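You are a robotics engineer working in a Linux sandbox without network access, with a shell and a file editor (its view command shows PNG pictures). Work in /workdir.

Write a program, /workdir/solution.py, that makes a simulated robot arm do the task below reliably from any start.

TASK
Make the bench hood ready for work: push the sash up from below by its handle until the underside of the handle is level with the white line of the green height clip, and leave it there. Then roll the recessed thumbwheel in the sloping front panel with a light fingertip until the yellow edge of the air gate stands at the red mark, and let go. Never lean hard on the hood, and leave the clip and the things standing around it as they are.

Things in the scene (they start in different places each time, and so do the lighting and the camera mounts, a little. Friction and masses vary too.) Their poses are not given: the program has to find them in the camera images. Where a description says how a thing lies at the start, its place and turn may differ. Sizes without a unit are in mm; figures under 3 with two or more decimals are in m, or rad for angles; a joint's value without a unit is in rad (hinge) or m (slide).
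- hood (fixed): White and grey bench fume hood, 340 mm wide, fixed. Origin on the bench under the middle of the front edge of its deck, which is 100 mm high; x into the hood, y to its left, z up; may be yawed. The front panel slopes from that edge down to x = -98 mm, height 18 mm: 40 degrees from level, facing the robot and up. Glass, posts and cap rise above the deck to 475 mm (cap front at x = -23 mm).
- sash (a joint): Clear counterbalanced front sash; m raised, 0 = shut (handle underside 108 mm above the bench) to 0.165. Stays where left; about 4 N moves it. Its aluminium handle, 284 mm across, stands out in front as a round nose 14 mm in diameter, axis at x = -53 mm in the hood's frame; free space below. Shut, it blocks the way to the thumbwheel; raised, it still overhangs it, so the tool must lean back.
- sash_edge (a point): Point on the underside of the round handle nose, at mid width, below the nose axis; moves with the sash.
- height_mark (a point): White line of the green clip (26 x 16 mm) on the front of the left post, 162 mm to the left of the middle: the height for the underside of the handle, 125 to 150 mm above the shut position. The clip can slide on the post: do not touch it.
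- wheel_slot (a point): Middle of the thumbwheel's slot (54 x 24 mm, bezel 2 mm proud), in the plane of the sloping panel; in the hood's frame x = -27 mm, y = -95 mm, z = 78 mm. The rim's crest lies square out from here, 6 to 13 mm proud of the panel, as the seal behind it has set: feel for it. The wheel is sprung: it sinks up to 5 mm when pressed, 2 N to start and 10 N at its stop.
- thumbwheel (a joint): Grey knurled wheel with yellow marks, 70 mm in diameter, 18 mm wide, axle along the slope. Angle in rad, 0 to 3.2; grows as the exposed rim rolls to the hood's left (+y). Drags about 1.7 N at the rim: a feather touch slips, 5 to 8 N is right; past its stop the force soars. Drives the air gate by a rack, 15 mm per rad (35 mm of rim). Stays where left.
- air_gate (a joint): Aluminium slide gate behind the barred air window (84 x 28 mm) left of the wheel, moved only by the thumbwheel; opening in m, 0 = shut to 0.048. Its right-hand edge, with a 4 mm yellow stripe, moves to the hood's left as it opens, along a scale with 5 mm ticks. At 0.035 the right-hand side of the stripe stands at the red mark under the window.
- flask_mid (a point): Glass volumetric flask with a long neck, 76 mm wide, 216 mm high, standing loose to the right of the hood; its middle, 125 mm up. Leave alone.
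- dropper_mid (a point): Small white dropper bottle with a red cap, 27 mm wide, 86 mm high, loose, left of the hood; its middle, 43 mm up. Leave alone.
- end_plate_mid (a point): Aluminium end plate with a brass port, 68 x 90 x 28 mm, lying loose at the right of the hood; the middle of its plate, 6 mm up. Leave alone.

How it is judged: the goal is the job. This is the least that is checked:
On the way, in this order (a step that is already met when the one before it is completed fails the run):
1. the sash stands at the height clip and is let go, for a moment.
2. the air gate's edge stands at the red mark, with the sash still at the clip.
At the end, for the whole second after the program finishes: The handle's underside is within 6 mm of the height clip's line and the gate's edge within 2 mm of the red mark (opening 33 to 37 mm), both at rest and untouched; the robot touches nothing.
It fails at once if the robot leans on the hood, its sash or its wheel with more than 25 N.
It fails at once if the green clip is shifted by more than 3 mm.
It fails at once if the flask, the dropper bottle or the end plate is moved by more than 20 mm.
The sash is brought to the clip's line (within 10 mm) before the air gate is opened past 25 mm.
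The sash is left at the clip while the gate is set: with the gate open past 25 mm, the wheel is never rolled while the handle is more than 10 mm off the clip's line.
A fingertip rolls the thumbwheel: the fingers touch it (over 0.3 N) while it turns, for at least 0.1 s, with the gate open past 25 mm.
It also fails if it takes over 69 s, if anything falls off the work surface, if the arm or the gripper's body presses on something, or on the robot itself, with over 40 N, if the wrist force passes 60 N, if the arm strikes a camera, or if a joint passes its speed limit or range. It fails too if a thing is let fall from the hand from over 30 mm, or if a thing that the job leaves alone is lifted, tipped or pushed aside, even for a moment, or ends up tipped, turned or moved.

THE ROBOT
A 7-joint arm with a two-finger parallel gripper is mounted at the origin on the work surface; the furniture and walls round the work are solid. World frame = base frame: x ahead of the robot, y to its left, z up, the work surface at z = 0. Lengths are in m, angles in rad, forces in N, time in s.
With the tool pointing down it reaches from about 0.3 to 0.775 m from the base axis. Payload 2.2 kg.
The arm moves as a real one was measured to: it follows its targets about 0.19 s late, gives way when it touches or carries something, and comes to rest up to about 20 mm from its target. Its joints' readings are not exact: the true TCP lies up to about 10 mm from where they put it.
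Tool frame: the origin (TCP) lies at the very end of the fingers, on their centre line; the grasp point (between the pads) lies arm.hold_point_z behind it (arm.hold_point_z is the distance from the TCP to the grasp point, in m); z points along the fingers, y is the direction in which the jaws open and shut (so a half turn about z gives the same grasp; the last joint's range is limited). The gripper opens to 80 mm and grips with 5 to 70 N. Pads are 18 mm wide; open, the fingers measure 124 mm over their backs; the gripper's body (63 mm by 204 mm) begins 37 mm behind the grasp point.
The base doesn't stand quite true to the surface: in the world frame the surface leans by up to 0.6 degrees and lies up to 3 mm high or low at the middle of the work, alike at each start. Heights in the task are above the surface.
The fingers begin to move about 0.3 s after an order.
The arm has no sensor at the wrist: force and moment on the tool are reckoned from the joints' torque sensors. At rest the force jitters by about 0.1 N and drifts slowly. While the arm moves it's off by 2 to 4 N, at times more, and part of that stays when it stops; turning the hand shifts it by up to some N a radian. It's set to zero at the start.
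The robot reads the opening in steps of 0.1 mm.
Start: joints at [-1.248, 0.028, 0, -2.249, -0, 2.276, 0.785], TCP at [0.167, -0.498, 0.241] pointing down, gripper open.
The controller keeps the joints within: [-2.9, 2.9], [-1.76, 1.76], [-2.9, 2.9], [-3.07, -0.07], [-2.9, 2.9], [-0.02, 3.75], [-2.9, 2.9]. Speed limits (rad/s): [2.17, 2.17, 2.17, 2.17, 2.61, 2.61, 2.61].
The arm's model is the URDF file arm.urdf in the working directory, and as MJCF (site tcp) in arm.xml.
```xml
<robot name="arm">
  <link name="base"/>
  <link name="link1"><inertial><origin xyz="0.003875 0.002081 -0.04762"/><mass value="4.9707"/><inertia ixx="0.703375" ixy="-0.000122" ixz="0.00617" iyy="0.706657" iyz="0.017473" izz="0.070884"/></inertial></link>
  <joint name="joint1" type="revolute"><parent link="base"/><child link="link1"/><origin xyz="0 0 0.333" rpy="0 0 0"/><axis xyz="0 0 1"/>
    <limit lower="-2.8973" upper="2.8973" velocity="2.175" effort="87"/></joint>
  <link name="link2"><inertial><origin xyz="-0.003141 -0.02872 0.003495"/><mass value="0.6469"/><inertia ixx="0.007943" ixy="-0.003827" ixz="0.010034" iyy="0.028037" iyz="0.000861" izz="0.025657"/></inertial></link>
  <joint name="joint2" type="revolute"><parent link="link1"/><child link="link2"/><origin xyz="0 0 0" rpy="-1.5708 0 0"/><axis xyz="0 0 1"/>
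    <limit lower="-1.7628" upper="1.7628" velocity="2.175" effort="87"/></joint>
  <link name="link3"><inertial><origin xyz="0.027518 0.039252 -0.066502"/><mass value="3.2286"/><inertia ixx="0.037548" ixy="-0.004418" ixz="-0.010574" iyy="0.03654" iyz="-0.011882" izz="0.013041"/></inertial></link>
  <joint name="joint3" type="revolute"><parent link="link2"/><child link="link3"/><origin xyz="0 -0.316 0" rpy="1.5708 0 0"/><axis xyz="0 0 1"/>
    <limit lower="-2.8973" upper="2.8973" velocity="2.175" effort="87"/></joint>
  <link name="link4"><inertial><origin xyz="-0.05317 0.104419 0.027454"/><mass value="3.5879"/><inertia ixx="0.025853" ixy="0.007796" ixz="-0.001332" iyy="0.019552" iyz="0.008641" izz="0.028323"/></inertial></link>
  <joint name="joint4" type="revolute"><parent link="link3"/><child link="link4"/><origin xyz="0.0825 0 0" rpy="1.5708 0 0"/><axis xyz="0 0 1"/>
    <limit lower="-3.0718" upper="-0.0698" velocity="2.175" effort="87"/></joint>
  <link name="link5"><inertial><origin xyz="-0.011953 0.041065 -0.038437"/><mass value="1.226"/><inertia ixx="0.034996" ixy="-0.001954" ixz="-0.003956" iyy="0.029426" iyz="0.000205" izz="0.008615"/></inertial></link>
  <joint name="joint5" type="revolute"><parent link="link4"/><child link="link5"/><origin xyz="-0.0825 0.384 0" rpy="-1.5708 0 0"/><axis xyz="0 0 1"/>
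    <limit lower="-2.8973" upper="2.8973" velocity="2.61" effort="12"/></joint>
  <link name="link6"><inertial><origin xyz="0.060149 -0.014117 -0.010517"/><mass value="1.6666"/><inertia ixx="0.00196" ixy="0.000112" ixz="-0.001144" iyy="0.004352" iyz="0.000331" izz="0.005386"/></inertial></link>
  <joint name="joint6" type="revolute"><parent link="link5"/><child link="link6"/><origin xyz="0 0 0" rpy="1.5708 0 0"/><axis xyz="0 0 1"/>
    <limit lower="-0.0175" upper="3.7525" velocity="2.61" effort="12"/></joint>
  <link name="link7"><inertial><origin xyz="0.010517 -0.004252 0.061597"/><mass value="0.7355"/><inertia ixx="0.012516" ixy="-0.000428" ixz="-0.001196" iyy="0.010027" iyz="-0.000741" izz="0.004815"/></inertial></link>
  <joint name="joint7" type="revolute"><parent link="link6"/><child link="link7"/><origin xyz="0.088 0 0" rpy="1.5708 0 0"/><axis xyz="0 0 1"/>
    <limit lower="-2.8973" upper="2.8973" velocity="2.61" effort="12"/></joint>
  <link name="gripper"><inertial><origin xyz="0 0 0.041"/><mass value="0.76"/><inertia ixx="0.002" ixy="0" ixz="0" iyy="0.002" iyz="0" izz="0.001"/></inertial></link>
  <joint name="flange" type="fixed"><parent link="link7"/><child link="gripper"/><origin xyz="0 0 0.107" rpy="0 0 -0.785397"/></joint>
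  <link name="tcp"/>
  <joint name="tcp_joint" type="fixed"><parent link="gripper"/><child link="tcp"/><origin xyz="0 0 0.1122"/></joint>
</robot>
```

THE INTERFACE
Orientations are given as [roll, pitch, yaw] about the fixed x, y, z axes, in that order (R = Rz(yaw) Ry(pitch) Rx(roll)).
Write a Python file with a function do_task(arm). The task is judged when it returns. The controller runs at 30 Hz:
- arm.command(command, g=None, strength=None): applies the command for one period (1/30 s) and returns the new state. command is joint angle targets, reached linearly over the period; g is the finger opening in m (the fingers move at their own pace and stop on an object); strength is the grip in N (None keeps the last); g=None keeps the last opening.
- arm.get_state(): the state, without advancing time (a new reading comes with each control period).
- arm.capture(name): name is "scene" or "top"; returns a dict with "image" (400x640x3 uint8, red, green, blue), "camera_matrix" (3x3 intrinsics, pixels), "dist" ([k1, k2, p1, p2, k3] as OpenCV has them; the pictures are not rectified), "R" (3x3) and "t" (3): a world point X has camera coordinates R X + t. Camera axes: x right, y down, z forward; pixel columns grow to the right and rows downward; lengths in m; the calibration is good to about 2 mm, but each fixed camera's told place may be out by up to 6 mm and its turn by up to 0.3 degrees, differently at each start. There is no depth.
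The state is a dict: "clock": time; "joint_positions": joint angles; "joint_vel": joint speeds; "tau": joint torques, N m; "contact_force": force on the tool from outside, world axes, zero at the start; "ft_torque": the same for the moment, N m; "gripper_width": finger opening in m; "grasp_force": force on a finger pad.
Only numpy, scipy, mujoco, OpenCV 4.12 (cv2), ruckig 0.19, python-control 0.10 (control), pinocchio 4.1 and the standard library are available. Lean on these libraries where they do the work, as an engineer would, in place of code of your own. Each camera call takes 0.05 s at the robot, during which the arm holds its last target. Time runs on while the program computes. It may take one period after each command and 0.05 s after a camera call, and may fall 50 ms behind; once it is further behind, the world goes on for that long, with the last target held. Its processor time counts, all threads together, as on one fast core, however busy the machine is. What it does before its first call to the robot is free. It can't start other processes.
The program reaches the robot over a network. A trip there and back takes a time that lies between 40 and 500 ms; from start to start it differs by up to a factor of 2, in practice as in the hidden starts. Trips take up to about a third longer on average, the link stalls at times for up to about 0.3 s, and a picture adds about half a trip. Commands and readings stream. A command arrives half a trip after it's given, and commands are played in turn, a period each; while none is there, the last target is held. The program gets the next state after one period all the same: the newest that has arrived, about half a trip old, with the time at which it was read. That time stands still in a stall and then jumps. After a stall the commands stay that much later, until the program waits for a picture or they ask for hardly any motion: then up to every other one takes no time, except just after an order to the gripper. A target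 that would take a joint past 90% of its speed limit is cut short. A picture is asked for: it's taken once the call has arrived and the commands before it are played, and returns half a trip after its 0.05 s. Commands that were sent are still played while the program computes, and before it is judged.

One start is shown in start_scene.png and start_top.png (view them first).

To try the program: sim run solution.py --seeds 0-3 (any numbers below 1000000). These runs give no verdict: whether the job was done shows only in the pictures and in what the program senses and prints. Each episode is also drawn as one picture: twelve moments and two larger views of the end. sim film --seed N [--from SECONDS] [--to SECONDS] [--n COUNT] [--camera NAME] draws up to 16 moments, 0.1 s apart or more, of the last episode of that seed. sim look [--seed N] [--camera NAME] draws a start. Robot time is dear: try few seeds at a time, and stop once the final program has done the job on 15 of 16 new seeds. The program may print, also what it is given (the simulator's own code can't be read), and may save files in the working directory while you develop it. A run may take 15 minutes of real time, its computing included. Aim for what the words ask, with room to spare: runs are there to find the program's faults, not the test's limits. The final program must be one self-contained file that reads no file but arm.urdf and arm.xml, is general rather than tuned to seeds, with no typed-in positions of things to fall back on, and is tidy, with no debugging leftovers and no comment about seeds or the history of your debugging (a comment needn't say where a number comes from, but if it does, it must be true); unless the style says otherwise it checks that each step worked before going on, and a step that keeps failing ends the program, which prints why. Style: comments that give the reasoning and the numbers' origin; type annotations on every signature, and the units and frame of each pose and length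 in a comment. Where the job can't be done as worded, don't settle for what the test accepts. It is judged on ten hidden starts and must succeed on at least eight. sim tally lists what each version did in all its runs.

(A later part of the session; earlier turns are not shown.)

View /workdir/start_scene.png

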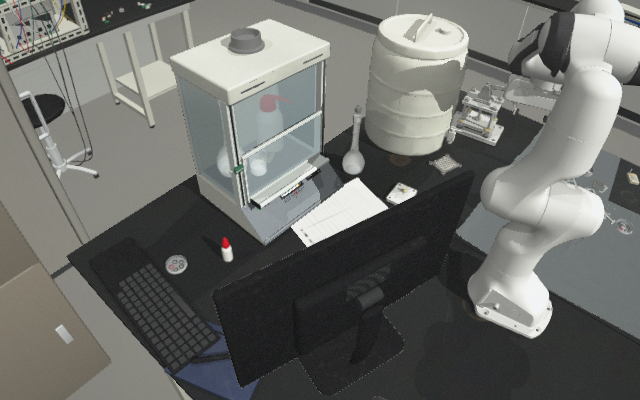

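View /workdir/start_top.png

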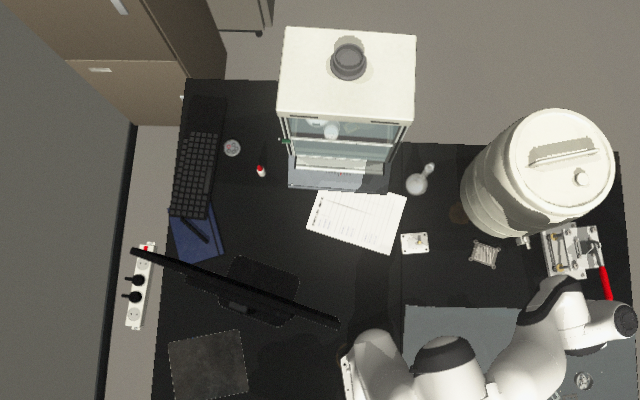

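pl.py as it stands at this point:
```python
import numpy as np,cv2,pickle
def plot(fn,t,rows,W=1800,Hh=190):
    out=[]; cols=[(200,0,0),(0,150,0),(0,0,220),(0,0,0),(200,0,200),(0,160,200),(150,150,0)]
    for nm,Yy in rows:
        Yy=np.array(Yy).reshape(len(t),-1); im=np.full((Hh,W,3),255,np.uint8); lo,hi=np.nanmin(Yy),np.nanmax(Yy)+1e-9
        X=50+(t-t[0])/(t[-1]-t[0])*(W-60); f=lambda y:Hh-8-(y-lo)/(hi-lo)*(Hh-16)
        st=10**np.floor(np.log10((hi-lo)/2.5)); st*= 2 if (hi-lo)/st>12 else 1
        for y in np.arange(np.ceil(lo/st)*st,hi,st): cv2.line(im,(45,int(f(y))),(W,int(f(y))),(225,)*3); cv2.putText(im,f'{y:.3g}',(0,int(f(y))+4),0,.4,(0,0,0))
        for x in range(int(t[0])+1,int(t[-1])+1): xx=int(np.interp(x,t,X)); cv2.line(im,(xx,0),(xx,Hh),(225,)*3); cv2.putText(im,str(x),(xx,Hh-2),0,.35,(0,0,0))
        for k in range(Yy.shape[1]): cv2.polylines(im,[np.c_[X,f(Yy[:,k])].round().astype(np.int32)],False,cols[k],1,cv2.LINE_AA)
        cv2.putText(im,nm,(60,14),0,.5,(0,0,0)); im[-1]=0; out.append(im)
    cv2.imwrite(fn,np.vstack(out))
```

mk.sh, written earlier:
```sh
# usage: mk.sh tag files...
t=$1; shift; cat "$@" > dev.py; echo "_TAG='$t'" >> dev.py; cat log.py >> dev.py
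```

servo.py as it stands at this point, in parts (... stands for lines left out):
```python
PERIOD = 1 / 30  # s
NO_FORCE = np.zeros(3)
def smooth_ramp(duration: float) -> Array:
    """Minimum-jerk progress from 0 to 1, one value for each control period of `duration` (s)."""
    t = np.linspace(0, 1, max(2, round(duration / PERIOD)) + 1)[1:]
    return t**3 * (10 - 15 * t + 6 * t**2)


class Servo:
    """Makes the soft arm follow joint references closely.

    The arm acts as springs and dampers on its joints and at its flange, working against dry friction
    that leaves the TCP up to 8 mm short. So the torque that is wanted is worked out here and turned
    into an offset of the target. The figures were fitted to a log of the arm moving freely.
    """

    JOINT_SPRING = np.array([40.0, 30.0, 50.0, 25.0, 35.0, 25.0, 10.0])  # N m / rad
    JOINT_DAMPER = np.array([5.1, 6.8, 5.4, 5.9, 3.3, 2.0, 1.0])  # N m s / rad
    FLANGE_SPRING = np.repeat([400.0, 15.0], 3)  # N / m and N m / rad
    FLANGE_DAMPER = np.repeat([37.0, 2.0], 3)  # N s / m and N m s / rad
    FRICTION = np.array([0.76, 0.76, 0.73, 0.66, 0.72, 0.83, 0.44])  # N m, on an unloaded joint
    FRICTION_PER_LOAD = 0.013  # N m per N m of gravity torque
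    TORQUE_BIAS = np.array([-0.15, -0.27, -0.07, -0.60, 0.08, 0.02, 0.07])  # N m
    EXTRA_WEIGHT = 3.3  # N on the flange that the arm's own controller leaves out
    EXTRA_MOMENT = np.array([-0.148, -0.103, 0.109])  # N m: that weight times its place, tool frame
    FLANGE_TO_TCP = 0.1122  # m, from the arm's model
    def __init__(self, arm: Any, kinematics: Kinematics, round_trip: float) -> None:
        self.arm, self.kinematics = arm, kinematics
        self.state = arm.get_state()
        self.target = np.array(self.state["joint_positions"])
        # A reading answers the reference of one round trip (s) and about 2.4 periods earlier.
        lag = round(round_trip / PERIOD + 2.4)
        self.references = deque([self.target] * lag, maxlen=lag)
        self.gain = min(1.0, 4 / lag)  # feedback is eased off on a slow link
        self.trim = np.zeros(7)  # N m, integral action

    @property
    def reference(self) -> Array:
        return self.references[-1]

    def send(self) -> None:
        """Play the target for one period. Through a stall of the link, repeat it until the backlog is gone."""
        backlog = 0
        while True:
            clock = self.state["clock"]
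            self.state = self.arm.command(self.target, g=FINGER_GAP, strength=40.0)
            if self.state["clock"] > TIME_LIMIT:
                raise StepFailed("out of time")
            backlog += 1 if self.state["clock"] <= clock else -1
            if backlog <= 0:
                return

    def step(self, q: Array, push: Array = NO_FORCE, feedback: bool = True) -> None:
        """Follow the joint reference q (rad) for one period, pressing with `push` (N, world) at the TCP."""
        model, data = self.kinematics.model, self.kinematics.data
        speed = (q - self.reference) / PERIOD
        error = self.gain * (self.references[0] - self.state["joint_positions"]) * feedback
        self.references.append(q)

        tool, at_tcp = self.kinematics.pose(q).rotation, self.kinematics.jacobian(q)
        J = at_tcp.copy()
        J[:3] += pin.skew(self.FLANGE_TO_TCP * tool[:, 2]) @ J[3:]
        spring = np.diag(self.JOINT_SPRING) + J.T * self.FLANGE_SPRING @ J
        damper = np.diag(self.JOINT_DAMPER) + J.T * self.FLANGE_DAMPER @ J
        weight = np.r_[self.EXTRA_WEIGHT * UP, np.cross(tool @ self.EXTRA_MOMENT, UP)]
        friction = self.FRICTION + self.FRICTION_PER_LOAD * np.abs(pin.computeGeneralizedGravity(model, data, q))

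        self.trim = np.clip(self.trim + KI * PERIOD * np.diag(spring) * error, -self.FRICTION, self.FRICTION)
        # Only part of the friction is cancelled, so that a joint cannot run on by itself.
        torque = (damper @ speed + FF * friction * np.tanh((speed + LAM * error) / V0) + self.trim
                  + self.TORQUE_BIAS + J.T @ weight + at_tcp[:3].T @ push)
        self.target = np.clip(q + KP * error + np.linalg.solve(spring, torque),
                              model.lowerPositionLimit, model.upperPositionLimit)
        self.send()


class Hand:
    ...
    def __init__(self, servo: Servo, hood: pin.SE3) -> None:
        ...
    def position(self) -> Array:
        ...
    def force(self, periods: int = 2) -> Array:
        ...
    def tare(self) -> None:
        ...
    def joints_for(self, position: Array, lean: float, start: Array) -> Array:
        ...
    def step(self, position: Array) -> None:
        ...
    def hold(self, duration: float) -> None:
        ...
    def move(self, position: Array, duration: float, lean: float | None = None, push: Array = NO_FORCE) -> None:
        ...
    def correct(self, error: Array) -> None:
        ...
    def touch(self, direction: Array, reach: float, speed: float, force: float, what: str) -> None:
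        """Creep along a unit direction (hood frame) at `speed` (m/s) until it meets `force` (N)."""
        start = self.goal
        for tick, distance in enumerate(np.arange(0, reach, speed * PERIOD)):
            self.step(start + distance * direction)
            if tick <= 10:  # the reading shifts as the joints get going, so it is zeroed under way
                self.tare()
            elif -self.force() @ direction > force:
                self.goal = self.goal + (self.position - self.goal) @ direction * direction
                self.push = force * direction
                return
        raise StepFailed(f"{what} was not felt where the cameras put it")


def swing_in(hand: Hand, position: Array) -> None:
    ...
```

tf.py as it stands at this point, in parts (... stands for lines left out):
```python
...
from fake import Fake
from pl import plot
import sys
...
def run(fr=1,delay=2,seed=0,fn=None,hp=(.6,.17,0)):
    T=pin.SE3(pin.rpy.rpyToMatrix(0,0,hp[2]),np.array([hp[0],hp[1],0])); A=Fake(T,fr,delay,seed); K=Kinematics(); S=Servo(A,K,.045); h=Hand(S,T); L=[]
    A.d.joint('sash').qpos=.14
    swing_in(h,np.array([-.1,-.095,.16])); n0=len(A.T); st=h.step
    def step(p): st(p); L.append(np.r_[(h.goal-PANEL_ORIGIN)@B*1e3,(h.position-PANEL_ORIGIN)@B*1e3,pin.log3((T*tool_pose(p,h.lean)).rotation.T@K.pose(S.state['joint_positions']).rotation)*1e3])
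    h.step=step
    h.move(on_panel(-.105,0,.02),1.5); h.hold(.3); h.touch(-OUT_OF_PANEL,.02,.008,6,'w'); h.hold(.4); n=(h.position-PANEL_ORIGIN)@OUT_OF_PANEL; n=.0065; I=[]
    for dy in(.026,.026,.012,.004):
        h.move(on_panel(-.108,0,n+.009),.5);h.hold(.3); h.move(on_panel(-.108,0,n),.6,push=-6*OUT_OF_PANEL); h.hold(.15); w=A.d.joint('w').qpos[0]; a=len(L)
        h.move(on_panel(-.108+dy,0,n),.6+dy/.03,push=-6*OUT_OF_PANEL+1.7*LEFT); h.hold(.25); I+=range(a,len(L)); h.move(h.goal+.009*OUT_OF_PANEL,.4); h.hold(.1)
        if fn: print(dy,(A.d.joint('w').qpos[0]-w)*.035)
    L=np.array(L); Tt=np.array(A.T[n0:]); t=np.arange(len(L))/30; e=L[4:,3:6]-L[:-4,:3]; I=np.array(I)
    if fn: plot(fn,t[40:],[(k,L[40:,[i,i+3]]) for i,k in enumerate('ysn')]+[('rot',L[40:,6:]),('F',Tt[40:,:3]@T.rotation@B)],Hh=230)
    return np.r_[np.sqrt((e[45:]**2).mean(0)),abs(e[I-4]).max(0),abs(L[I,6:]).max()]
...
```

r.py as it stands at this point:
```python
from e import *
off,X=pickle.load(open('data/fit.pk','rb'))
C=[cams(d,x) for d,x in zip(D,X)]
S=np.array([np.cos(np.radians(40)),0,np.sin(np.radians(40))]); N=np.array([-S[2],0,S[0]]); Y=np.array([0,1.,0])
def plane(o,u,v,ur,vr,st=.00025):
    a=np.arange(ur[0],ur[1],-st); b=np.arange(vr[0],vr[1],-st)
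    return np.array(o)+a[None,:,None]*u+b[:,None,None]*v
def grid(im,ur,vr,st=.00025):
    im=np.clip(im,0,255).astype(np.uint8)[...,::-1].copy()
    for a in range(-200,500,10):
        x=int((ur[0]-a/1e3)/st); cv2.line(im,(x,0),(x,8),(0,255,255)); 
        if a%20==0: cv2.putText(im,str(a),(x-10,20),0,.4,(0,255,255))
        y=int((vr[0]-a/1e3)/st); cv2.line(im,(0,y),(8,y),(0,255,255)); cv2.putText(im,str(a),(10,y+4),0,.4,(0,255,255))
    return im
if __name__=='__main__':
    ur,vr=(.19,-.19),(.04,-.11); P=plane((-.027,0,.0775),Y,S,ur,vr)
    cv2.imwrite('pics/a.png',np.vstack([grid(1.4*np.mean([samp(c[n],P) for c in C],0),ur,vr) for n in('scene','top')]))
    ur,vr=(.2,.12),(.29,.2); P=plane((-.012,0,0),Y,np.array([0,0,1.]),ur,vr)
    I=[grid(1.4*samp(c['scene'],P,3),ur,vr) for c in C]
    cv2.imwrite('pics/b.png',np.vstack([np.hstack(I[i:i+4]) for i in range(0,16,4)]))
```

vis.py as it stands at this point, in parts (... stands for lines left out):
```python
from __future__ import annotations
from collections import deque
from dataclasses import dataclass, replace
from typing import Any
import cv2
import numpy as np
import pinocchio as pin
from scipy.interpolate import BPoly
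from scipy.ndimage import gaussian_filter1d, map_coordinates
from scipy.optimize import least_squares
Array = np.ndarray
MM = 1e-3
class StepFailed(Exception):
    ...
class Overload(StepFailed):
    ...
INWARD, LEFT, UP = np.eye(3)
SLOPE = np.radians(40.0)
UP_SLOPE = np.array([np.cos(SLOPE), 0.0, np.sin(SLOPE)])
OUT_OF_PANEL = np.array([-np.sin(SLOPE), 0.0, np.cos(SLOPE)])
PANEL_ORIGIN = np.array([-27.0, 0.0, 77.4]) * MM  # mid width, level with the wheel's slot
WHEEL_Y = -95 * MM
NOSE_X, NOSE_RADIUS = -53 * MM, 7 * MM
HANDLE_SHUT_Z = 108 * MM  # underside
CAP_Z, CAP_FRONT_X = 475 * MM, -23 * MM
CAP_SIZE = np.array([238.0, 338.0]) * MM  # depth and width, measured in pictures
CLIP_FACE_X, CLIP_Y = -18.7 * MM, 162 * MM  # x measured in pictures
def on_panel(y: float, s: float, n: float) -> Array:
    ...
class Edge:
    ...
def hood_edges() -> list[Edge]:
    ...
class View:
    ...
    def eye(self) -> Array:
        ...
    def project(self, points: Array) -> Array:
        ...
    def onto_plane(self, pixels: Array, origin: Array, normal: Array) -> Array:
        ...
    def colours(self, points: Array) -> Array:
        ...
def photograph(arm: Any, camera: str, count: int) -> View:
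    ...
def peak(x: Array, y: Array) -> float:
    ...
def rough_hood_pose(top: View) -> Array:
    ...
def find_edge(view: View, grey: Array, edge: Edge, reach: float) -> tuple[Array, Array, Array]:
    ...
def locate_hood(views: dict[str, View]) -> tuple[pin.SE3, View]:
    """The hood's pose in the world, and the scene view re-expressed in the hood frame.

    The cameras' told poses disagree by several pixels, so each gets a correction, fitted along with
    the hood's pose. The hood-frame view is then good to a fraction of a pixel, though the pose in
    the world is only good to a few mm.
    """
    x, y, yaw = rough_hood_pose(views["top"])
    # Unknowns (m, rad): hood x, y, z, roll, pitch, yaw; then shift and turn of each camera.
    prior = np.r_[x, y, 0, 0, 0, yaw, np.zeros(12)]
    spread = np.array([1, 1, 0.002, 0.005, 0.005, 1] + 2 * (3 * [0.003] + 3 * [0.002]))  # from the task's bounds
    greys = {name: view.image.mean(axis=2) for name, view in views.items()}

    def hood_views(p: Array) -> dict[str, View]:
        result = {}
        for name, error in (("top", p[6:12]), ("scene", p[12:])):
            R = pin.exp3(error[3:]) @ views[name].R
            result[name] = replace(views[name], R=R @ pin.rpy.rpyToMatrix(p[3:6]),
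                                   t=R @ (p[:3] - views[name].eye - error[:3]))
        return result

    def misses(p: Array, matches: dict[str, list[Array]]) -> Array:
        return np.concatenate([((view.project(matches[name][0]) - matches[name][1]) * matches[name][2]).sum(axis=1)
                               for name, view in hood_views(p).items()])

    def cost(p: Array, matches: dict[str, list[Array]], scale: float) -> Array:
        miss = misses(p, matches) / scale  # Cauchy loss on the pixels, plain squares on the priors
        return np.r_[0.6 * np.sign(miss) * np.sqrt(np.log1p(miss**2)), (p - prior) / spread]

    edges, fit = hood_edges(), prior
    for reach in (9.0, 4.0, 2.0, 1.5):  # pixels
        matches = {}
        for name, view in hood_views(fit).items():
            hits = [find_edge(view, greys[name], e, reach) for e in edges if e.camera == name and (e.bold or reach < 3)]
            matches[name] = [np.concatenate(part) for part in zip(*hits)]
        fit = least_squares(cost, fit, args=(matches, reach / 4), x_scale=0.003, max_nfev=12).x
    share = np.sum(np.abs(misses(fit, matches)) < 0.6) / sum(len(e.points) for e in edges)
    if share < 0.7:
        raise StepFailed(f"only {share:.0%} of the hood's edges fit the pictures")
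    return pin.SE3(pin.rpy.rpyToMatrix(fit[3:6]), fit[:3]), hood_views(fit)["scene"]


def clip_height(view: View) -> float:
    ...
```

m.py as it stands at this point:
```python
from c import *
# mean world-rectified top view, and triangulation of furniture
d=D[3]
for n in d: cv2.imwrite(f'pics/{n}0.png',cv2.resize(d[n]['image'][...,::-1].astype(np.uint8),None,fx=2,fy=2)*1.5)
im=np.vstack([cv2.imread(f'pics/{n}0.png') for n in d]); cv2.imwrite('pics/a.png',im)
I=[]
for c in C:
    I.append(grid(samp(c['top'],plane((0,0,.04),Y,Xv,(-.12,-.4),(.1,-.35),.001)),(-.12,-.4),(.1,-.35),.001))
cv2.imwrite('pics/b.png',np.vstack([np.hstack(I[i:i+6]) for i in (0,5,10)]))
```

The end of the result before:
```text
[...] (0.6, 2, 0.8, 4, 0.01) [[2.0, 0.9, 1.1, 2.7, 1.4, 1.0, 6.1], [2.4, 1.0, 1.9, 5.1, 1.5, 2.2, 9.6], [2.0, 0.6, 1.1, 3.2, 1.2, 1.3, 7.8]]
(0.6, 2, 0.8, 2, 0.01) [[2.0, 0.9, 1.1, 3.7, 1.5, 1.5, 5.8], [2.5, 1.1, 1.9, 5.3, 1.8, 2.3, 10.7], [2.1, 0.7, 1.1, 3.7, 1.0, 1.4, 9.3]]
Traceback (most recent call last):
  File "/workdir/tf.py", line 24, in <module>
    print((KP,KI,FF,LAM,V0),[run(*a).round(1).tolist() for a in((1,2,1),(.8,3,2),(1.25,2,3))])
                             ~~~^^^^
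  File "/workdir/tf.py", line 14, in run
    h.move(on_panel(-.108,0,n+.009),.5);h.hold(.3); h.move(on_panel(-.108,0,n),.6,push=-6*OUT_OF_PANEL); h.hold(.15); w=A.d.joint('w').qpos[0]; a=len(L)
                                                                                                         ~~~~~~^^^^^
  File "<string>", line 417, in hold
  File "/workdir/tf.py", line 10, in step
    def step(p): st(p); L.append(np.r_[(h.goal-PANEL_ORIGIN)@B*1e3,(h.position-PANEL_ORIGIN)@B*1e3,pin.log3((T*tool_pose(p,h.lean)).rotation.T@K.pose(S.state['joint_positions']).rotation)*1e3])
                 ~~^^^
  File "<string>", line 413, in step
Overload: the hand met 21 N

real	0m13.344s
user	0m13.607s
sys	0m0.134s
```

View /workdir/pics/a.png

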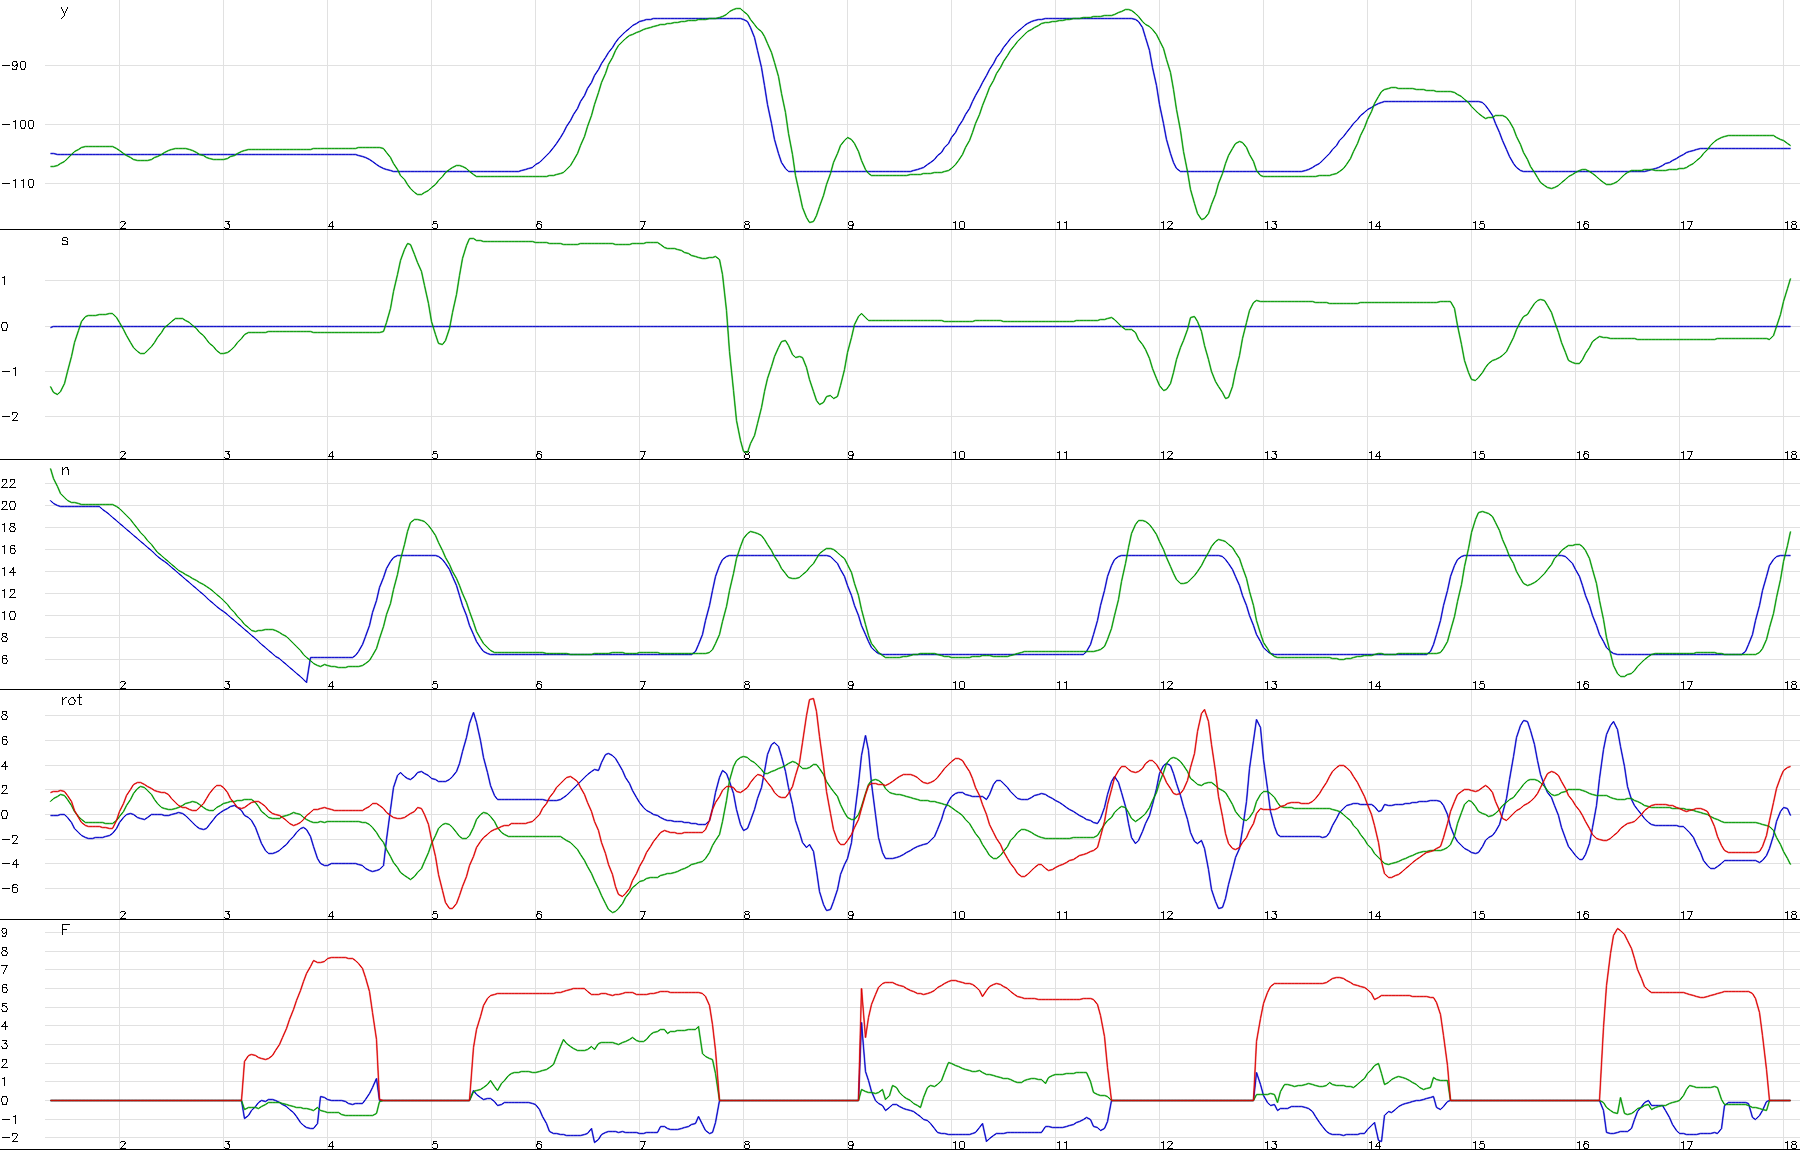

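```bash
cd /workdir; python - <<'E'
s=open('servo.py').read()
s=s.replace('''        speed = (q - self.reference) / PERIOD
''','''        speed = (q - self.reference) / PERIOD
        acceleration, self.speed = (speed - self.speed) / PERIOD, speed
''')
s=s.replace('''        self.trim = np.zeros(7)  # N m, integral action
''','''        self.speed = np.zeros(7)  # rad / s, of the reference
        self.trim = np.zeros(7)  # N m, integral action
''')
s=s.replace('''    def send(self)''','''    def restart_at(self, q: Array) -> None:
        """Take q (rad) as the reference, at rest, without treating the change as a motion."""
        self.references.extend([q] * len(self.references))
        self.speed = np.zeros(7)

    def send(self)''')
s=s.replace("torque = (damper @ speed +","torque = (inertia @ np.clip(acceleration, -AM, AM) + damper @ speed +")
s=s.replace("        weight = np.r_","        inertia = pin.crba(model, data, q) + np.diag(self.ROTOR_INERTIA)\n        weight = np.r_")
s=s.replace("    TORQUE_BIAS =","    ROTOR_INERTIA = np.array([0.161, 0.236, 0.154, 0.104, 0.057, 0.049, 0.033])  # kg m^2, from arm.xml\n    TORQUE_BIAS =")
s=s.replace('''direction * direction
''','''direction * direction
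                self.servo.restart_at(self.joints_for(self.goal, self.lean, self.servo.reference))
''')
s=s.replace("round_trip / PERIOD + 2.4","round_trip / PERIOD + LG").replace("KP * error + np.linalg.solve(spring, torque)","np.linalg.solve(spring, torque)").replace("+ self.trim\n","+ self.trim + KP * np.diag(spring) * error\n")
open('servo.py','w').write(s)
s=open('tf.py').read()
s=s.replace("h.move(on_panel(-.108,0,n+.009),.5);h.hold(.3); h.move(on_panel(-.108,0,n),.6,push=-6*OUT_OF_PANEL)","h.move(on_panel(-.108,0,n+.009),.8);h.hold(.2);h.move(on_panel(-.108,0,n+.0025),.5); h.move(on_panel(-.108,0,n),.4,push=-6*OUT_OF_PANEL)").replace("h.move(h.goal+.009*OUT_OF_PANEL,.4); h.hold(.1)","h.move(h.goal+.009*OUT_OF_PANEL,.6)").replace("h.hold(.4); n=","h.hold(.4); h.move(h.goal+.009*OUT_OF_PANEL,.6); n=")
s=s[:s.index("if __name__")]+'''
def job(p):
    global KP,KI,FF,LAM,V0,LG
    KP,KI,FF,LAM,V0,LG=p
    try: R=np.array([run(*a) for a in((1,2,1),(.85,3,2),(1.15,2,3))])
    except StepFailed: return p,99,None
    return p,R[:,:3].mean()+.5*R[:,3:6].mean()+R[:,5].mean()*.5,R.mean(0)
if __name__=='__main__':
    import itertools,multiprocessing as mp
    with mp.Pool(4) as P: O=P.map(job,list(itertools.product((0,.2),(.6,1.3),(.8,.95),(1,3),(.01,),(2.4,3.4))))
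    for o in sorted(O,key=lambda o:o[1])[:14]: print(o)
'''
open('tf.py','w').write(s)
E
echo "AM=3;LG=2.4" >> par.py; time OMP_NUM_THREADS=1 python tf.py
```

```text
((0.2, 0.6, 0.95, 3, 0.01, 2.4), np.float64(1.6267381770600193), array([0.83, 0.69, 0.45, 2.74, 0.77, 0.58, 6.44]))
((0.2, 0.6, 0.95, 3, 0.01, 3.4), np.float64(1.639547577662143), array([0.85, 0.66, 0.53, 2.89, 0.89, 0.5 , 6.8 ]))
((0, 0.6, 0.95, 3, 0.01, 2.4), np.float64(1.7042459316177323), array([0.9 , 0.7 , 0.59, 2.73, 0.84, 0.57, 6.96]))
((0.2, 0.6, 0.8, 3, 0.01, 3.4), np.float64(1.7132764762198323), array([0.91, 0.75, 0.64, 3.12, 0.83, 0.43, 7.33]))
((0, 0.6, 0.95, 3, 0.01, 3.4), np.float64(1.7295674723376617), array([0.9 , 0.67, 0.67, 2.97, 0.89, 0.51, 6.95]))
((0.2, 1.3, 0.95, 3, 0.01, 3.4), np.float64(1.7887861420528919), array([0.94, 0.8 , 0.5 , 2.91, 1.07, 0.57, 6.04]))
((0.2, 0.6, 0.8, 3, 0.01, 2.4), np.float64(1.7957223672474025), array([0.86, 0.88, 0.53, 2.79, 1.16, 0.58, 6.91]))
((0.2, 0.6, 0.95, 1, 0.01, 2.4), np.float64(1.8604739958610572), array([0.89, 0.88, 0.52, 2.7 , 1.14, 0.68, 7.34]))
((0.2, 0.6, 0.95, 1, 0.01, 3.4), np.float64(1.8642678881546846), array([0.95, 0.8 , 0.59, 3.04, 0.93, 0.63, 7.47]))
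((0, 0.6, 0.8, 3, 0.01, 2.4), np.float64(1.875142989231706), array([1.04, 0.81, 0.79, 2.76, 0.95, 0.56, 7.65]))
((0, 0.6, 0.8, 3, 0.01, 3.4), np.float64(1.9136309006697743), array([1.03, 0.79, 0.9 , 3.1 , 0.95, 0.5 , 7.73]))
((0, 1.3, 0.95, 3, 0.01, 3.4), np.float64(1.9283831311686441), array([1.04, 0.89, 0.62, 2.87, 1.07, 0.63, 6.34]))
((0.2, 1.3, 0.95, 3, 0.01, 2.4), np.float64(1.9809086332824257), array([1.01, 1.17, 0.5 , 2.79, 1.48, 0.56, 6.08]))
((0, 0.6, 0.95, 1, 0.01, 3.4), np.float64(1.9832212682779808), array([1.01, 0.84, 0.75, 3.26, 0.87, 0.64, 7.94]))

real	0m44.494s
user	2m45.733s
sys	0m0.305s
```

```bash
cd /workdir; cat > par.py <<'E'

KP,KI,FF,LAM,V0,AM,LG=0.2,0.8,0.9,3.0,0.01,3,2.6
FINGER_GAP=0.008; TIME_LIMIT=67; FORCE_LIMIT=18
E
cat > x2.py <<'E'
def handle_height(view, near, reach):
    z=np.arange(near-reach,near+reach,.25*MM)
    pr=view.colours(.141*LEFT+(z[:,None,None]+.017)*UP+np.linspace(-.055,-.035,15)[:,None]*INWARD).mean((1,2))
    return peak(z,gaussian_filter1d(pr,6,order=1))
def do_task(arm):
    K=Kinematics(); N=OUT_OF_PANEL
    t=arm.get_state()['clock']
    V={n:photograph(arm,n,2) for n in('top','scene')}
    trip=((arm.get_state()['clock']-t)/4-.05)/1.5
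    T,v=locate_hood(V); zc=clip_height(v); z0=handle_height(v,.113,.015); print(trip,T.translation,zc,z0)
    S=Servo(arm,K,trip); h=Hand(S,T); y=-.07
    def look(): 
        arm.capture('top'); return replace(v,image=photograph(arm,'scene',1).image)
    def say(s): print(s,round(S.state['clock'],1),(h.position*1e3).round(1),(h.offset*1e3).round(1),h.force(4).round(1))
    swing_in(h,np.array([-.08,y,.25])); h.hold(.2); h.tare()
    h.move(np.array([-.095,y,.17]),.8);h.move(on_panel(y,-.06,.022),1.3); h.hold(.1)
    h.touch(-N,.04,.012,4,'panel'); h.hold(.3); say('panel'); h.correct((h.position-PANEL_ORIGIN)@N*N)
    h.move(on_panel(y,-.06,.03),.8)
    h.move(np.array([-.095,y,.155]),1.2);h.move(np.array([-.04,y,.15]),1); h.touch(-UP,.05,.015,10,'shut'); h.hold(.4); say('shut'); z0=handle_height(look(),.113,.015); print('shut',z0)
    h.move(np.array([-.045,y,.155]),.8); h.move(np.array([-.095,y,.155]),.8); h.move(on_panel(y,-.05,.035),1.1)
    a=np.radians(48); s=np.array([np.cos(a),0,np.sin(a)]); u=np.array([-np.sin(a),0,np.cos(a)])
    tip=lambda z:np.array([NOSE_X,y,z+NOSE_RADIUS])-.016*s-.018*u
    h.move(tip(.108)-.02*s,1,lean=a); h.touch(s,.04,.012,3,'handle'); h.hold(.3); say('handle'); h.correct((h.position-tip(.108))@s/(s@UP_SLOPE)*UP_SLOPE); say('handle')
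    for z,T_ in((.128,1),(zc-.015,2.5),(zc,1)):
        h.move(tip(z),T_,push=4*UP); h.hold(.4); say('lift'); print(z,(h.position-tip(0))@s/s[2],handle_height(look(),z,.015))
    h.move(h.goal-.02*s,.8); h.hold(.2); print('free',handle_height(look(),zc,.015))
    h.move(np.array([-.075,-.1,.15]),1.1); h.move(on_panel(-.1,0,.022),1,lean=SLOPE); h.hold(.2); look()
    h.touch(-N,.024,.008,5,'wheel'); h.hold(.5); say('wheel'); n=(h.position-PANEL_ORIGIN)@N; f=h.force(6)@N; crest=n+(f-2)/1600; print('crest',crest)
    h.move(on_panel(-.1,0,crest+.006),.6)
    for k in range(3):
        h.move(on_panel(-.107,0,crest+.006),.8); h.hold(.2); look(); h.tare()
        h.move(on_panel(-.107,0,crest),.5); h.move(on_panel(-.107,0,crest-.0025),.4,push=-6*N); h.hold(.15); say('press')
        h.move(h.goal+.022*LEFT,1.3,push=-6*N+1.7*LEFT); h.hold(.25); say('end'); h.move(h.goal+.0085*N,.6)
    h.move(on_panel(-.107,0,crest+.006),.8); h.hold(.2); look()
    h.move(on_panel(-.107,-.03,.06),1); h.hold(.3); look()
E
sh mk.sh x2 vis.py kin.py par.py servo.py x2.py; sim run dev.py --seeds 2
```

```text
seed 2: ran (53.99 s, 0.11 s of it while the program computed)
  peaks (forces smoothed over 0.04 s; joint_speed as a share of its limit): {'wrist_N': 12.87, 'joint_speed': 0.67}
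  printed:
    0.047216666666666664 [ 5.76222356e-01  2.36093225e-01 -4.04311720e-04] 0.24922924657598322 0.11879131943356623
    panel 9.7 [-72.2 -70.   37.1] [0. 0. 0.] [-2.  -1.4  1.1]
    shut 15.5 [-36.5 -68.9 125.2] [ 1.2  0.  -1.4] [8.6 5.4 5.8]
    shut 0.10980919202571057
    handle 22.1 [-48.  -70.2  93.6] [ 1.2  0.  -1.4] [-3.2 -1.4 -2.5]
    handle 22.1 [-50.7 -70.2  91.4] [3.9 0.  0.9] [-3.2 -1.4 -2.5]
    lift 23.5 [-50.8 -70.  112.2] [3.9 0.  0.9] [-1.9 -1.9 -2.3]
    0.128 0.12868831200553407 0.12896639873140858
    lift 26.7 [-50.2 -70.  218.2] [3.9 0.  0.9] [-1.1 -2.8 -3.6]
    0.2342292465759832 0.23522530155484797 0.2335897266164959
    lift 28.4 [-50.1 -69.9 232.9] [3.9 0.  0.9] [-0.9 -2.2 -3.4]
    0.24922924657598322 0.25003915401427873 0.24869687562959011
    free 0.24862602517495494
    wheel 35.8 [-29.2 -99.8  79.4] [3.9 0.  0.9] [-4.2 -2.1  4.7]
    crest 0.005685736022285345
    press 38.8 [ -29.3 -107.5   79.2] [3.9 0.  0.9] [-4.8 -1.1  5.1]
    end 40.3 [-29.4 -84.2  79.7] [3.9 0.  0.9] [-5.1 -2.8  4.2]
    press 43.2 [ -28.8 -107.3   79.7] [3.9 0.  0.9] [-4.6 -1.   6.4]
    end 44.8 [-28.9 -84.4  80.2] [3.9 0.  0.9] [-4.  -2.3  6. ]
    press 47.7 [ -28.9 -107.1   79.7] [3.9 0.  0.9] [-4.9 -1.1  5.1]
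    end 49.3 [-29.  -84.3  80.2] [3.9 0.  0.9] [-4.4 -1.8  5.3]
    data/r_x2_17750.pkl end clock 52.7
seed 2 drawn, picture: /workdir/pics/film_18_2.png
1 run
```

```bash
cd /workdir; cat > an.py <<'E'
exec(open('vis.py').read()+open('kin.py').read())
from pl import *
import sys
def plane(o,u,v,ur,vr,st=.00025):
    a=np.arange(ur[0],ur[1],-st); b=np.arange(vr[0],vr[1],-st)
    return np.array(o)+a[None,:,None]*u+b[:,None,None]*v
def grid(im,ur,vr,st=.00025):
    im=np.clip(im,0,255).astype(np.uint8)[...,::-1].copy()
    for a in range(-200,500,10):
        x=int((ur[0]-a/1e3)/st); cv2.line(im,(x,0),(x,8),(0,255,255)); 
        if a%20==0: cv2.putText(im,str(a),(x-10,20),0,.4,(0,255,255))
        y=int((vr[0]-a/1e3)/st); cv2.line(im,(0,y),(8,y),(0,255,255)); cv2.putText(im,str(a),(10,y+4),0,.4,(0,255,255))
    return im
K=Kinematics(); B=np.c_[LEFT,UP_SLOPE,OUT_OF_PANEL]
_s=open('vis.py').read().replace('hood_views(fit)["scene"]','hood_views(fit)'); _G={'__name__':'__main__'}; exec(_s,_G)
def load(fn):
    L,P=pickle.load(open(fn,'rb')); V={}
    for n in('top','scene'):
        c=[p[2] for p in P if p[0]==n][:2]; V[n]=_G['View'](np.mean([x['image'] for x in c],0),c[0]['camera_matrix'],c[0]['dist'],c[0]['R'],c[0]['t'])
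    T,W=_G['locate_hood'](V)
    return L,[(n,i,replace(W[n],image=c['image'].astype(np.float32))) for n,i,c in P],T
def traces(L,T):
    g=lambda k:np.array([l[1][k] for l in L]); Q=g('joint_positions')
    return g('clock'),np.array([(T.actInv(K.pose(q).translation)-PANEL_ORIGIN)@B*1e3 for q in Q]),g('contact_force')@T.rotation@B,Q
if __name__=='__main__':
    L,P,T=load(sys.argv[1]); t,p,F,Q=traces(L,T); k=t>float(sys.argv[2]); 
    rot=np.array([pin.log3((T*tool_pose(np.zeros(3),SLOPE)).rotation.T@K.pose(q).rotation)*1e3 for q in Q])
    plot('pics/a.png',t[k],[(n,np.clip(p[k,i],*c)) for i,(n,c) in enumerate(zip('ysn',((-130,-50),(-15,15),(-5,30))))]+[('F',F[k]),('rot',np.clip(rot[k],-30,30))],Hh=250)
    ur,vr=(.06,-.15),(.035,-.04); st=.0003
    I={n:[grid(1.4*v.colours(plane(PANEL_ORIGIN,LEFT,UP_SLOPE,ur,vr,st)),ur,vr,st) for m,i,v in P if m==n][-6:] for n in('scene','top')}
    cv2.imwrite('pics/b.png',np.hstack([np.vstack(I[n]) for n in I]))
E
python an.py data/r_x2_17750.pkl 32
```

View /workdir/pics/a.png

View /workdir/pics/b.png

View /workdir/pics/film_18_2.png

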